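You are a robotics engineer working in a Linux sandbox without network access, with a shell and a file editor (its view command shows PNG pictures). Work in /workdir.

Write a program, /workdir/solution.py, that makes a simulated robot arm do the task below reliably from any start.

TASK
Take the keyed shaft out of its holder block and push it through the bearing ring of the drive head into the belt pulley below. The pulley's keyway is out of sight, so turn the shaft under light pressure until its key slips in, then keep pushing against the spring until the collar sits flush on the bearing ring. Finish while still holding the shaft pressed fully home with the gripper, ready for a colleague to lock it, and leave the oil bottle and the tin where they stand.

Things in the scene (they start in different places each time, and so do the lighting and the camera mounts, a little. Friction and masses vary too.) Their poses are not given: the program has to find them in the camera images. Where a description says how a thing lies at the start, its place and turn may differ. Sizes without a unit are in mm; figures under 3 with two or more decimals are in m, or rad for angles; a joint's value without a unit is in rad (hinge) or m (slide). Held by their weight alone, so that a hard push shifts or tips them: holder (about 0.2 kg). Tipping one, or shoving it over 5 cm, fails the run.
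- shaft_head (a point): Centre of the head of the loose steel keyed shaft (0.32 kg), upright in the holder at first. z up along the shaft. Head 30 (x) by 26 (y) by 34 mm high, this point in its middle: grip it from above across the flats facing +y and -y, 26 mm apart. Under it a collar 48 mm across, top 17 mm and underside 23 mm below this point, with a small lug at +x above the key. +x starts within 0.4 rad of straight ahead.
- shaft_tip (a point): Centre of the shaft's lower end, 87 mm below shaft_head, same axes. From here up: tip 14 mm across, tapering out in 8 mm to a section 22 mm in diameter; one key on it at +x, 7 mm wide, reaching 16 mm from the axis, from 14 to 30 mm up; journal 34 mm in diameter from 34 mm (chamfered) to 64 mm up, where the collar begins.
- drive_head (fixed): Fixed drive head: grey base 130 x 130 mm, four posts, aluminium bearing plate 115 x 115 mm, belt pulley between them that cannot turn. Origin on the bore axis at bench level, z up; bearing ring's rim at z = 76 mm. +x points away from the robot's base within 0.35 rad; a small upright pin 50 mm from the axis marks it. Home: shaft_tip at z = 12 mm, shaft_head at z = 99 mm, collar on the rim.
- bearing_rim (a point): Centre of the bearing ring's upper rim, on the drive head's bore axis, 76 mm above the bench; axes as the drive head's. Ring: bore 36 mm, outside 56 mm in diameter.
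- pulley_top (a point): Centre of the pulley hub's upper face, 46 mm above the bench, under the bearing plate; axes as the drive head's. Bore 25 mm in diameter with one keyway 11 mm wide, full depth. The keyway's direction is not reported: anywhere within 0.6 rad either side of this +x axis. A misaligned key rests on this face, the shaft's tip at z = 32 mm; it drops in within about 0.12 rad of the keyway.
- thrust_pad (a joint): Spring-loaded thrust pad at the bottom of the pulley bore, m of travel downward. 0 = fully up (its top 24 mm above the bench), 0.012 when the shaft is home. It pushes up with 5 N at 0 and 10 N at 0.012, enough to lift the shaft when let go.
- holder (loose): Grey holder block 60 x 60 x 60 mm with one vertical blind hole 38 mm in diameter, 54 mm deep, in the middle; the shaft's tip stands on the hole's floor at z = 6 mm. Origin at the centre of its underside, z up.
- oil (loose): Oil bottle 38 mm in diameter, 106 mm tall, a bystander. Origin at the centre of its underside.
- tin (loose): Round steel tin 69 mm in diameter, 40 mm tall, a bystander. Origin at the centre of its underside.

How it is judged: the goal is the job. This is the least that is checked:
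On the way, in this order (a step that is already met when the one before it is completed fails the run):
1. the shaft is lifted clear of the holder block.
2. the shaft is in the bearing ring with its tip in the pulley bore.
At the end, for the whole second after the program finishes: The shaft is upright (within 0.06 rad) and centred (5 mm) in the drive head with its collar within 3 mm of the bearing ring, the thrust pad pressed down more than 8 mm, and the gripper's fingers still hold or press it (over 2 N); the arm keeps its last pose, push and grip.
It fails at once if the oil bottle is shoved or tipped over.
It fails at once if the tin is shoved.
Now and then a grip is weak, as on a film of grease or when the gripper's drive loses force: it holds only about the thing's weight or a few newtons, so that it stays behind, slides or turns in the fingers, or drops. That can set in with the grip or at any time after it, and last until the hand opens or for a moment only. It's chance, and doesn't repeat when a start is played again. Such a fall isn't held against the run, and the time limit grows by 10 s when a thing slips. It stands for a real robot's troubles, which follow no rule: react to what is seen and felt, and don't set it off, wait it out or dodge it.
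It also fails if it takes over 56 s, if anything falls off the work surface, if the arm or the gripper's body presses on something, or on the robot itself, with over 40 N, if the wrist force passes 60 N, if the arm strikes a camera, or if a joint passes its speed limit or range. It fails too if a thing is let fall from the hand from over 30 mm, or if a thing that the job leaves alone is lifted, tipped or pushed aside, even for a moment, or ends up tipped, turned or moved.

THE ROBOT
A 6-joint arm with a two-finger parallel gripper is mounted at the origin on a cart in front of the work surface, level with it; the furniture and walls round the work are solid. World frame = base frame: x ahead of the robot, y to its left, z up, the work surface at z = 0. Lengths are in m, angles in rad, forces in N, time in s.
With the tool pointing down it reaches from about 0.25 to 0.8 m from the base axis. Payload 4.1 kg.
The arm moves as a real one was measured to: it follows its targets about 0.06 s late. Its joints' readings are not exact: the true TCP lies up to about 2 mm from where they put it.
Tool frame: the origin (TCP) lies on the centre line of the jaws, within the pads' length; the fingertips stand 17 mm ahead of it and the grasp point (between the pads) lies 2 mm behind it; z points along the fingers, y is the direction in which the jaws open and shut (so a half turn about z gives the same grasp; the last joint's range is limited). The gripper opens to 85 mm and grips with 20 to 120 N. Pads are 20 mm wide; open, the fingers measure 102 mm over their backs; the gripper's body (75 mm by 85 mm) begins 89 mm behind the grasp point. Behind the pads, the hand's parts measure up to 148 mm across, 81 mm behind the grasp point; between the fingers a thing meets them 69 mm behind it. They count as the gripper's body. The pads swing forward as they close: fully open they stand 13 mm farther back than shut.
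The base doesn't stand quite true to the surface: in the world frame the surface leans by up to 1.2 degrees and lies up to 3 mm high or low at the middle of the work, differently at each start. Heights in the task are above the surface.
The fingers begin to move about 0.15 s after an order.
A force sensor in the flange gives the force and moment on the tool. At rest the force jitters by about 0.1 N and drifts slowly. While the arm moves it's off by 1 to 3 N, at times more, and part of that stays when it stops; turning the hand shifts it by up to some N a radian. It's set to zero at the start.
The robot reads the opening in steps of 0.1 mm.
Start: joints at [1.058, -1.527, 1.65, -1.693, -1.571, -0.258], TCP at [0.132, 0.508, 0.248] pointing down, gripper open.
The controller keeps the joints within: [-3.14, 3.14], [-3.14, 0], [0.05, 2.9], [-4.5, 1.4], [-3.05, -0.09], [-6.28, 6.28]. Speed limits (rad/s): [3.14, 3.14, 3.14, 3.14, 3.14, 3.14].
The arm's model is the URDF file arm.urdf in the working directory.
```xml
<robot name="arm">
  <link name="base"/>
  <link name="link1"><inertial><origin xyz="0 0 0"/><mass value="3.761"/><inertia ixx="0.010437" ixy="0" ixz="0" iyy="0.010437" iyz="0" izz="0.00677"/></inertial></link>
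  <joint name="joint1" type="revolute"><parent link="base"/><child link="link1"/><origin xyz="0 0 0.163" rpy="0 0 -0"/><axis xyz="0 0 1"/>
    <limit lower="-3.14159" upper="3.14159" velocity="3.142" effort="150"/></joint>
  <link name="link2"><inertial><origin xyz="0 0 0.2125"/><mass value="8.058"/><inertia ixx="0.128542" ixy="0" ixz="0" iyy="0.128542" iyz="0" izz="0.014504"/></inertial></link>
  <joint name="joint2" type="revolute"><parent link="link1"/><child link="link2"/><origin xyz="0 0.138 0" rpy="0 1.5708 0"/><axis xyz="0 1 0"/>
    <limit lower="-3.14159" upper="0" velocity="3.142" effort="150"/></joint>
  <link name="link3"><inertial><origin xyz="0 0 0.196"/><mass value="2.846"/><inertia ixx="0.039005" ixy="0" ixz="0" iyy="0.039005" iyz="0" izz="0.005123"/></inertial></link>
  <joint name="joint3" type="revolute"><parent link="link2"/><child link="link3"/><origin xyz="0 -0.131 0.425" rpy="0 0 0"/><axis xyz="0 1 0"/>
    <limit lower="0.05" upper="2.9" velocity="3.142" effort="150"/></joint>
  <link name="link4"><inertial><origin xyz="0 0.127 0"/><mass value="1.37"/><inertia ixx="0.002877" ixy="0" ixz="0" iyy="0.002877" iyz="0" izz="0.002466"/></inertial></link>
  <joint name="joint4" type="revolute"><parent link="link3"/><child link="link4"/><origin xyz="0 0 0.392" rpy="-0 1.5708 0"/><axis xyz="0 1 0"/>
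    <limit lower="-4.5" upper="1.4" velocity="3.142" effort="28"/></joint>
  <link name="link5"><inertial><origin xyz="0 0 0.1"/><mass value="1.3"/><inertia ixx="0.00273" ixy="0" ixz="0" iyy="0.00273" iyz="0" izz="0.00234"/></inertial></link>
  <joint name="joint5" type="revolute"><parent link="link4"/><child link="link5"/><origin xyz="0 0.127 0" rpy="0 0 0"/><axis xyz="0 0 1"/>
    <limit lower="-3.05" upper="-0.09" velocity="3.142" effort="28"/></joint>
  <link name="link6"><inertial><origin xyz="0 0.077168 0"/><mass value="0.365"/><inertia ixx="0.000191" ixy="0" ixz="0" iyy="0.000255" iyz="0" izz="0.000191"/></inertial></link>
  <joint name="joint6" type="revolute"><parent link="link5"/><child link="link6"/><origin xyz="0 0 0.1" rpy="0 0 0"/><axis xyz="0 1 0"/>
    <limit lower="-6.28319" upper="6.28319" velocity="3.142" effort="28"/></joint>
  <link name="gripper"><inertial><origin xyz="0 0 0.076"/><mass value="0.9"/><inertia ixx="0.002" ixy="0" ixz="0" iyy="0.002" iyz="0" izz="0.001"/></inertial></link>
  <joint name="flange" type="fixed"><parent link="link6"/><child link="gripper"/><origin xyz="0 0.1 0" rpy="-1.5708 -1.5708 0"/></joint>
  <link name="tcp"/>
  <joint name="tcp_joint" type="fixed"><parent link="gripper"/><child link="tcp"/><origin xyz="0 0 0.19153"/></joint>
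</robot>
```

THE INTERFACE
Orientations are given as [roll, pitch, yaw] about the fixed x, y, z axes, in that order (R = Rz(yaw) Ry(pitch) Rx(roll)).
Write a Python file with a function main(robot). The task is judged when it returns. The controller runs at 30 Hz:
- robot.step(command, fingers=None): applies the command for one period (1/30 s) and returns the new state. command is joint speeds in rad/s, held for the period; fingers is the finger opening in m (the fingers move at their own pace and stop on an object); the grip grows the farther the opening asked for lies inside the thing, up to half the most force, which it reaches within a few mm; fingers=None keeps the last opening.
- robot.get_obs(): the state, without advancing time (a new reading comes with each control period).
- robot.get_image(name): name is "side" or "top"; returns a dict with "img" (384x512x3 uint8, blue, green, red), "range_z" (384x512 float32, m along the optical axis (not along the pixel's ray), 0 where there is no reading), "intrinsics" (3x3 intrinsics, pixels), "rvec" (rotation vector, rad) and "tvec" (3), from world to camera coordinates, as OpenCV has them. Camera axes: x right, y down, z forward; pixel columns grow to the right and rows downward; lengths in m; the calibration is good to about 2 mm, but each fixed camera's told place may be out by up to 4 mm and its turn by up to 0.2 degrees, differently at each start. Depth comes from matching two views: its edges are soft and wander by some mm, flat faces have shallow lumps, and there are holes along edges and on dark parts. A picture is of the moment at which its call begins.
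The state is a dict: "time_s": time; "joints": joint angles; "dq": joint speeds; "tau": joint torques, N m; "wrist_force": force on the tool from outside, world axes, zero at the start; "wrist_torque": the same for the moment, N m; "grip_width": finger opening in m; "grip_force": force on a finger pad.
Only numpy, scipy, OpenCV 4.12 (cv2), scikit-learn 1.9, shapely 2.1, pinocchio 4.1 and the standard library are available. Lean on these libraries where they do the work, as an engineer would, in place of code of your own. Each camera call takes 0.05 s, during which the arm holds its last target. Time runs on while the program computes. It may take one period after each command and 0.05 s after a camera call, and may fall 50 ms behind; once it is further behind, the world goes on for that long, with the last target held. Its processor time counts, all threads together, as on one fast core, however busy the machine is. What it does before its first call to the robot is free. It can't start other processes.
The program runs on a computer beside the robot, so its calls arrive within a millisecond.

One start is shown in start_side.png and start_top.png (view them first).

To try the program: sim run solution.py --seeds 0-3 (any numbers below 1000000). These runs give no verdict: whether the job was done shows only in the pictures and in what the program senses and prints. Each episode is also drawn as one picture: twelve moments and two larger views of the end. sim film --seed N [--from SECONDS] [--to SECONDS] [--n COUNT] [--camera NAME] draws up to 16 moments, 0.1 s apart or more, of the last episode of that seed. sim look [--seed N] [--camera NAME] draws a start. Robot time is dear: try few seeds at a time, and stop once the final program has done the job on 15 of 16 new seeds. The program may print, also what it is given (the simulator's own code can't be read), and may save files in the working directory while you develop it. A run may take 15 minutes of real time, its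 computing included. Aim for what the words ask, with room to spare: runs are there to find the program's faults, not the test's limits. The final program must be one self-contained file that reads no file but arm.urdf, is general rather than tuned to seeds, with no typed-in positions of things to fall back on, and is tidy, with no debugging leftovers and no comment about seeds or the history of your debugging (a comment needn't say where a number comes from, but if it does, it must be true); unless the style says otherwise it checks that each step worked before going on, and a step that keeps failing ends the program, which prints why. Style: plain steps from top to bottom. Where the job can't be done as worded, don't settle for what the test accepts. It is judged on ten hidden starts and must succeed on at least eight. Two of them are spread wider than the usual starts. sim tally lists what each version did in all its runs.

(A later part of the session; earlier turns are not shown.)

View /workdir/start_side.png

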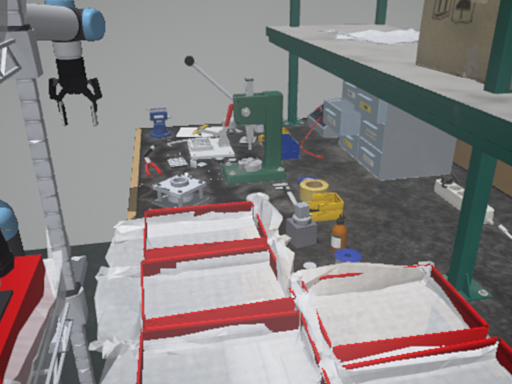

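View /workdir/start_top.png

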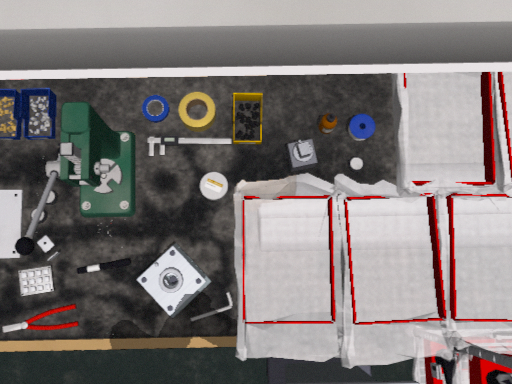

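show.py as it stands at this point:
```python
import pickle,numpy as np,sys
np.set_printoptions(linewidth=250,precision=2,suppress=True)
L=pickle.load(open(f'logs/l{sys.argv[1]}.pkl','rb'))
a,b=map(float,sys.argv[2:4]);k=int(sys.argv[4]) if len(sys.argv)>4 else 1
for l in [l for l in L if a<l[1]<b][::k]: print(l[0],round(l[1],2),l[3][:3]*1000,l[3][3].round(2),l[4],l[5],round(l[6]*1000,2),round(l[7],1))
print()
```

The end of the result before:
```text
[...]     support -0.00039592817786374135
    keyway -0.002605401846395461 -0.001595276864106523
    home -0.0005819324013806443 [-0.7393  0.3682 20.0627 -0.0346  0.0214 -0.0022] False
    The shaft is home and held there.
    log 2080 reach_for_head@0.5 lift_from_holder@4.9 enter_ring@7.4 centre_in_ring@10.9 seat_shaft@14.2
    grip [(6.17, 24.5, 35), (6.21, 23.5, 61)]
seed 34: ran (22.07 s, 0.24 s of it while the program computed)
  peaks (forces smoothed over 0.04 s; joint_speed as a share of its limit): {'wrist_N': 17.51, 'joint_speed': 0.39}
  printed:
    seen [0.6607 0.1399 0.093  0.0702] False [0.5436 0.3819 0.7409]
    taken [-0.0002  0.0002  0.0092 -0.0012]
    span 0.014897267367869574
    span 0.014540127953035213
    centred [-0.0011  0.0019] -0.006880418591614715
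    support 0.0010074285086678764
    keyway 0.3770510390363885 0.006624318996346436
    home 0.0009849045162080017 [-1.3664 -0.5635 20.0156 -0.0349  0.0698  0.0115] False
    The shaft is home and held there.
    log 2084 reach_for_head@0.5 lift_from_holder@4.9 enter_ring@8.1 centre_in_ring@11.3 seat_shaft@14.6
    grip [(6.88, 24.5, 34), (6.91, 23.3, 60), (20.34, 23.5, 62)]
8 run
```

```bash
cd /workdir; python plot.py logs/l2059.pkl 15 24; python show.py 2059 9.7 10; python show.py 2059 16.8 22.1 3; sim film --seed 6 --from 22.5 --to 23.3 --n 1 --camera side
```

View /workdir/a.png

```text
enter_ring 9.72 [446.83 420.26 244.68] 0.08 [-1.17  0.69 -2.03] [0.34 0.14 0.06] 23.45 60.2
enter_ring 9.75 [442.81 429.26 244.66] 0.08 [-1.38 -0.12 -0.94] [0.27 0.16 0.05] 23.45 59.8
enter_ring 9.78 [439.37 436.95 244.63] 0.08 [-0.92  1.56 -0.15] [0.35 0.15 0.02] 23.45 59.2
enter_ring 9.82 [436.5  443.38 244.6 ] 0.07 [-1.23  0.95  0.99] [0.27 0.11 0.01] 25.03 21.0
enter_ring 9.85 [434.23 448.61 244.67] 0.07 [-1.49  1.28  0.73] [0.31 0.09 0.03] 25.03 18.4
enter_ring 9.88 [432.33 452.6  244.51] 0.07 [-0.63  0.98 -1.11] [0.2  0.07 0.02] 22.45 67.2
enter_ring 9.92 [431.03 455.57 244.57] 0.07 [-1.49  1.44 -0.61] [0.26 0.09 0.  ] 22.45 67.2
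enter_ring 9.95 [430.16 457.61 244.56] 0.07 [-1.02  0.18 -1.51] [0.21 0.08 0.03] 22.45 67.2
enter_ring 9.98 [429.63 458.84 244.55] 0.07 [-0.66  0.43 -1.44] [0.16 0.05 0.03] 22.45 67.2

seat_shaft 16.82 [430.22 461.8  129.14] 0.08 [ 1.26 -0.29 -0.33] [ 0.   -0.34  0.01] 22.45 67.3
seat_shaft 16.92 [430.35 461.84 127.07] 0.08 [-0.89 -0.96  9.5 ] [-0.31  0.32  0.  ] 22.45 68.3
seat_shaft 17.02 [430.43 461.93 127.02] 0.08 [0.54 0.41 2.99] [ 0.24 -0.3   0.02] 22.45 67.7
seat_shaft 17.12 [430.27 461.79 127.42] 0.08 [ 0.84  0.29 -1.73] [ 0.08 -0.16  0.01] 22.45 67.6
seat_shaft 17.22 [430.22 461.72 127.29] 0.08 [ 0.13 -0.14 -0.39] [ 0.02 -0.02  0.01] 28.46 0.0
seat_shaft 17.32 [430.29 461.79 127.48] 0.08 [ 0.27  0.25 -0.35] [ 0.02 -0.02  0.  ] 30.03 0.0
seat_shaft 17.42 [430.27 461.79 127.49] 0.08 [ 0.24  0.02 -0.52] [ 0.01 -0.01  0.  ] 30.03 0.0
seat_shaft 17.52 [430.31 461.82 126.98] 0.08 [ 0.21  0.18 -0.3 ] [ 0.01 -0.02 -0.  ] 30.03 0.0
seat_shaft 17.62 [430.29 461.81 125.75] 0.08 [-0.16  0.08 -0.86] [ 0.04 -0.03 -0.01] 30.03 0.0
seat_shaft 17.72 [430.29 461.83 124.54] 0.08 [ 0.37 -0.16 -0.41] [ 0.02 -0.01  0.  ] 30.03 0.0
seat_shaft 17.82 [430.3  461.84 123.34] 0.08 [-0.1   0.35 -0.3 ] [ 0.01 -0.02  0.02] 30.03 0.0
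seat_shaft 17.92 [430.31 461.84 122.14] 0.08 [ 0.2  -0.2   0.22] [ 0.02 -0.01 -0.  ] 30.03 0.0
seat_shaft 18.02 [430.31 461.84 120.94] 0.08 [ 0.    0.22 -0.29] [ 0.01 -0.02 -0.01] 30.03 0.0
seat_shaft 18.12 [430.32 461.86 119.74] 0.08 [ 0.07 -0.33 -0.44] [ 0.02 -0.   -0.01] 30.03 0.0
seat_shaft 18.22 [430.33 461.86 118.53] 0.08 [-0.11  0.35  0.72] [ 0.02 -0.01 -0.  ] 30.03 0.4
seat_shaft 18.32 [430.52 462.05 118.07] 0.08 [-1.9  -0.51  7.73] [-0.17  0.34 -0.01] 30.03 3.8
seat_shaft 18.42 [430.52 462.05 118.14] 0.08 [-1.18 -0.38  6.41] [-0.13  0.31  0.  ] 30.03 3.1
seat_shaft 18.52 [430.35 461.93 118.57] 0.08 [-0.22  0.06  0.26] [-0.    0.02 -0.  ] 30.03 0.0
seat_shaft 18.62 [430.37 461.89 118.95] 0.08 [0.01 0.31 0.48] [ 0.01 -0.01 -0.01] 30.03 0.0
seat_shaft 18.72 [430.34 461.87 118.91] 0.08 [ 0.4  -0.26  0.15] [-0.01 -0.01  0.  ] 28.6 0.0
seat_shaft 18.82 [430.39 461.98 119.21] 0.08 [-0.93 -0.25  3.86] [-0.06  0.33  0.  ] 23.31 60.8
seat_shaft 18.92 [430.38 461.98 119.2 ] 0.08 [-1.19 -0.36  3.83] [-0.05  0.3   0.01] 23.31 60.8
seat_shaft 19.02 [430.36 461.97 119.2 ] 0.11 [-1.19 -0.72  6.98] [-0.23  0.3  -0.02] 23.31 60.8
seat_shaft 19.12 [430.29 461.92 119.15] 0.15 [ 0.11 -0.32  7.44] [-0.03  0.14 -0.  ] 23.31 60.9
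seat_shaft 19.22 [430.25 461.93 119.09] 0.2 [-0.    1.08  6.  ] [ 0.09  0.01 -0.03] 23.31 60.8
seat_shaft 19.32 [430.26 461.97 118.97] 0.24 [0.32 0.91 6.39] [ 0.08 -0.06 -0.03] 23.31 60.9
seat_shaft 19.42 [430.21 462.06 118.69] 0.27 [2.27 2.23 1.92] [ 0.68 -0.47  0.01] 23.31 60.3
seat_shaft 19.52 [430.29 462.22 118.04] 0.27 [1.17 1.98 0.87] [ 0.56 -0.37  0.02] 23.31 60.2
seat_shaft 19.62 [430.4  462.4  117.38] 0.27 [1.41 1.01 0.94] [ 0.33 -0.24  0.02] 23.31 60.3
seat_shaft 19.72 [430.49 462.51 116.76] 0.27 [1.03 0.77 1.71] [ 0.16 -0.15  0.01] 23.31 60.2
seat_shaft 19.82 [430.56 462.56 116.23] 0.27 [0.76 0.54 1.38] [ 0.08 -0.1   0.01] 23.31 60.3
seat_shaft 19.92 [430.61 462.58 115.7 ] 0.27 [0.74 0.56 1.72] [ 0.04 -0.09  0.01] 23.31 60.3
seat_shaft 20.02 [430.65 462.61 115.21] 0.28 [0.54 0.89 2.42] [ 0.02 -0.08  0.  ] 23.31 60.3
seat_shaft 20.12 [430.7  462.62 114.75] 0.28 [0.56 0.74 2.01] [ 0.   -0.06  0.01] 23.31 60.3
seat_shaft 20.22 [430.74 462.63 114.29] 0.28 [0.85 0.77 2.47] [ 0.01 -0.07  0.01] 23.31 60.3
seat_shaft 20.32 [430.78 462.63 113.86] 0.28 [0.42 0.91 2.22] [-0.01 -0.06  0.02] 23.31 60.3
seat_shaft 20.42 [430.83 462.63 113.43] 0.28 [0.99 1.17 2.48] [-0.01 -0.08  0.  ] 23.31 60.4
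seat_shaft 20.52 [430.88 462.63 113.01] 0.28 [0.32 0.79 3.65] [-0.05 -0.05  0.01] 23.31 60.5
seat_shaft 20.62 [431.   462.68 112.42] 0.28 [-0.67 -0.62  7.33] [-0.3   0.24  0.02] 23.31 60.9
seat_shaft 20.72 [431.04 462.64 111.29] 0.28 [ 0.57 -0.01  8.5 ] [-0.14  0.03  0.01] 23.31 61.0
seat_shaft 20.82 [431.13 462.64 109.98] 0.28 [1.14 0.21 9.6 ] [-0.06 -0.09  0.02] 23.31 61.1
seat_shaft 20.92 [431.24 462.65 108.62] 0.28 [ 1.45  0.77 11.38] [-0.04 -0.11  0.03] 23.31 61.2
seat_shaft 21.02 [431.37 462.67 107.25] 0.28 [ 1.42  0.52 11.97] [-0.04 -0.12  0.04] 23.31 61.4
seat_shaft 21.12 [431.49 462.69 105.87] 0.28 [ 2.18 -0.03 13.13] [-0.06 -0.15  0.05] 23.31 61.5
seat_shaft 21.22 [431.61 462.71 104.48] 0.28 [ 2.34  0.84 13.47] [-0.04 -0.13  0.04] 23.31 61.7
seat_shaft 21.32 [431.72 462.72 103.26] 0.28 [ 2.89  0.86 14.9 ] [ 0.01 -0.15  0.05] 23.31 61.7
seat_shaft 21.42 [431.77 462.73 102.82] 0.28 [ 2.26  0.84 15.27] [-0.05 -0.02  0.03] 23.31 61.7
seat_shaft 21.52 [431.8  462.73 102.47] 0.28 [ 2.19  0.91 15.3 ] [-0.03 -0.01  0.03] 23.31 61.8
seat_shaft 21.62 [431.83 462.73 102.15] 0.28 [ 2.29  1.16 16.08] [-0.01 -0.03  0.03] 23.31 61.8
seat_shaft 21.72 [431.87 462.75 102.01] 0.29 [ 1.67  0.3  19.11] [-0.21  0.25  0.  ] 23.31 62.1
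seat_shaft 21.82 [431.85 462.73 102.  ] 0.29 [ 2.07  0.95 18.62] [-0.03  0.05 -0.03] 23.31 62.1
seat_shaft 21.92 [431.85 462.72 101.98] 0.29 [ 2.24  0.93 19.54] [-0.05  0.07 -0.01] 23.31 62.2
seat_shaft 22.02 [431.85 462.72 101.98] 0.29 [ 2.24  0.99 19.64] [-0.03  0.06 -0.  ] 23.31 62.2

picture: /workdir/pics/part_0_6.png
```

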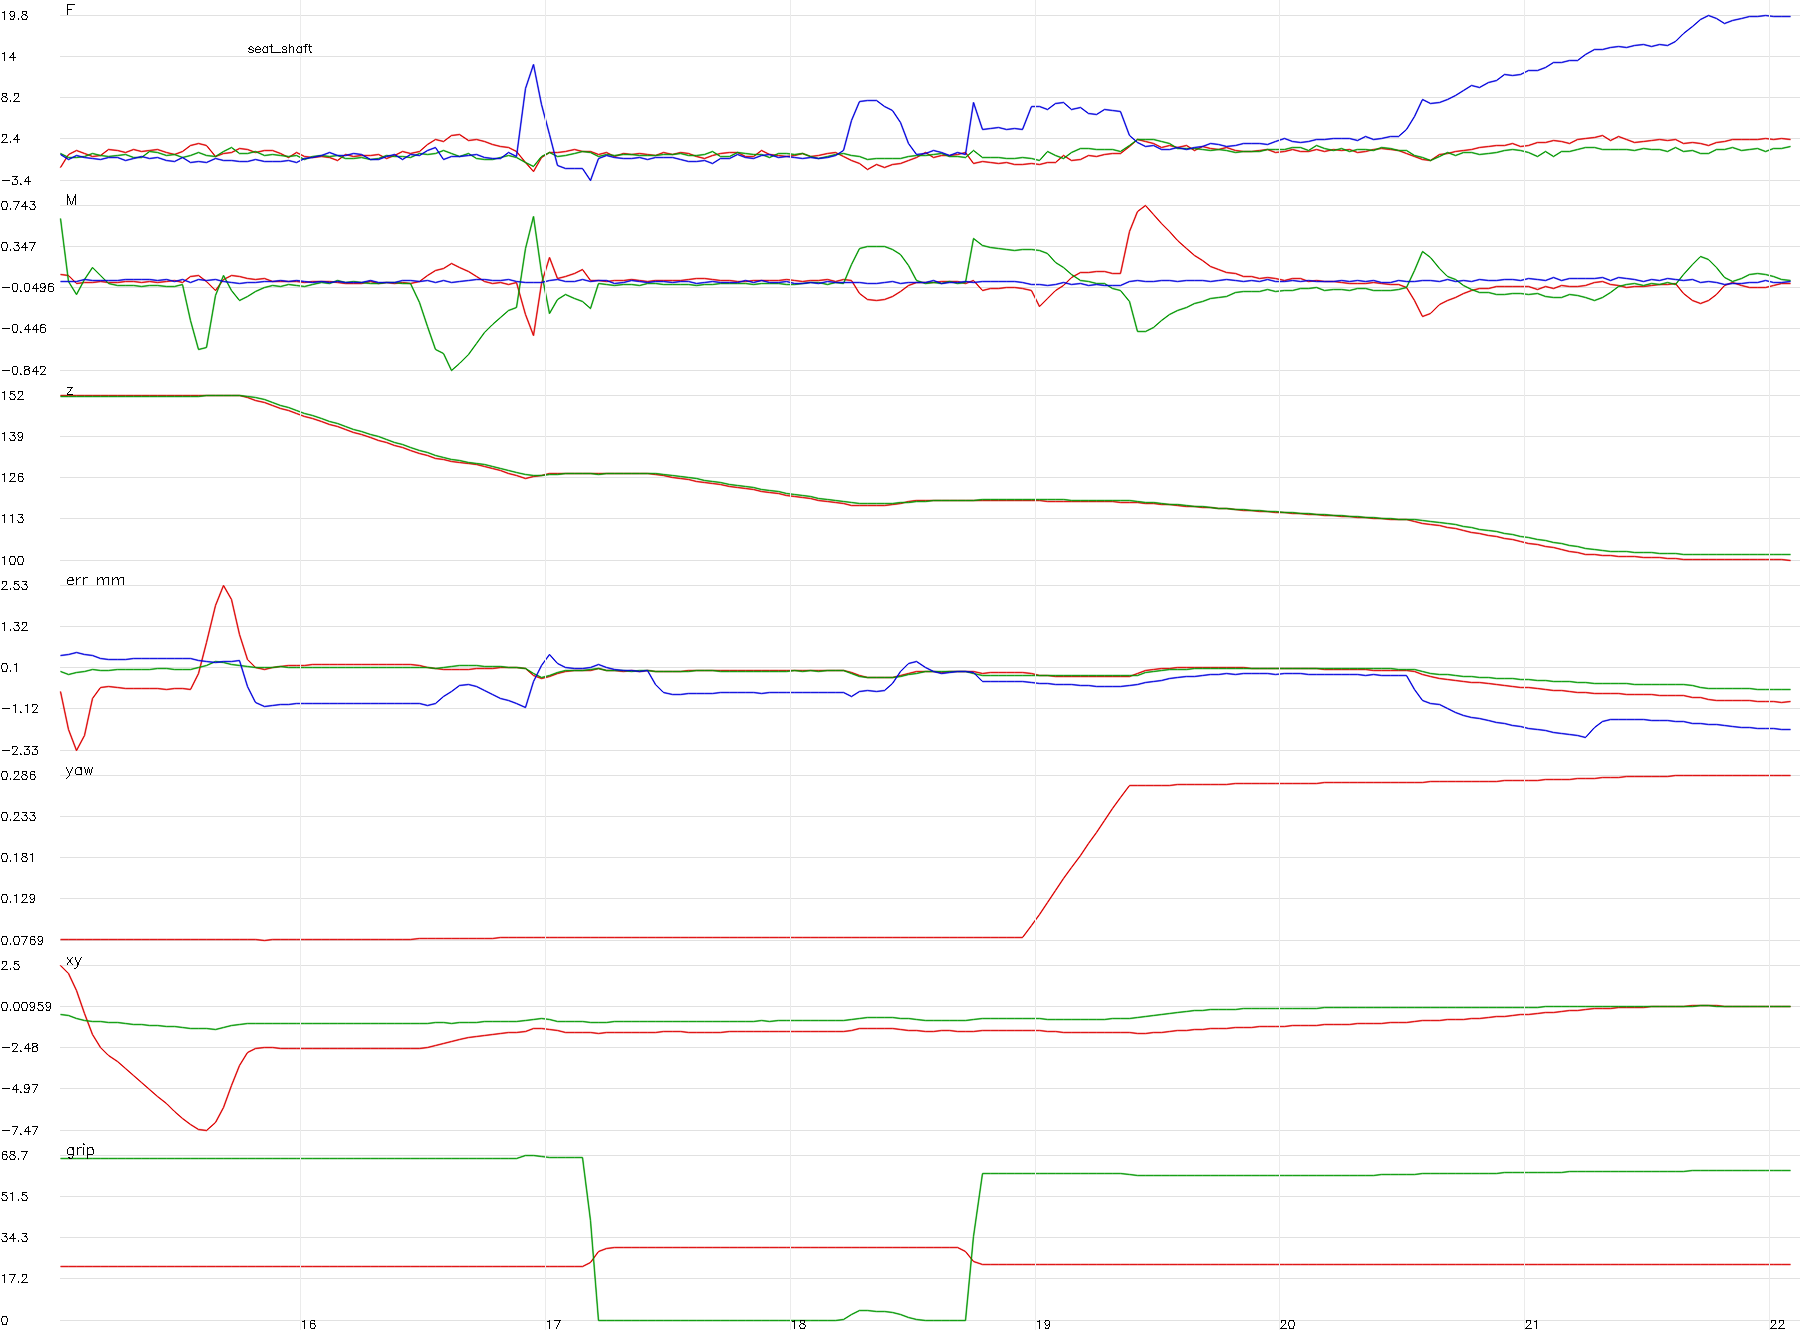

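```bash
cd /workdir; for s in $(seq 44 203); do f=$(sim look --seed $s --camera top | awk '{print $2}'); mv $f looks/t$s.png; done
python - <<'E'
import cv2,numpy as np
L=[cv2.imread(f'looks/t{i}.png')[115:245,170:400].copy() for i in range(44,204)]
for i,l in enumerate(L): cv2.putText(l,str(i+44),(170,120),0,.6,(0,0,255),2)
cv2.imwrite('a.png',np.vstack([np.hstack(L[i:i+8]) for i in range(0,80,8)]))
cv2.imwrite('b.png',np.vstack([np.hstack(L[i:i+8]) for i in range(80,160,8)]))
E
```

View /workdir/a.png

View /workdir/b.png

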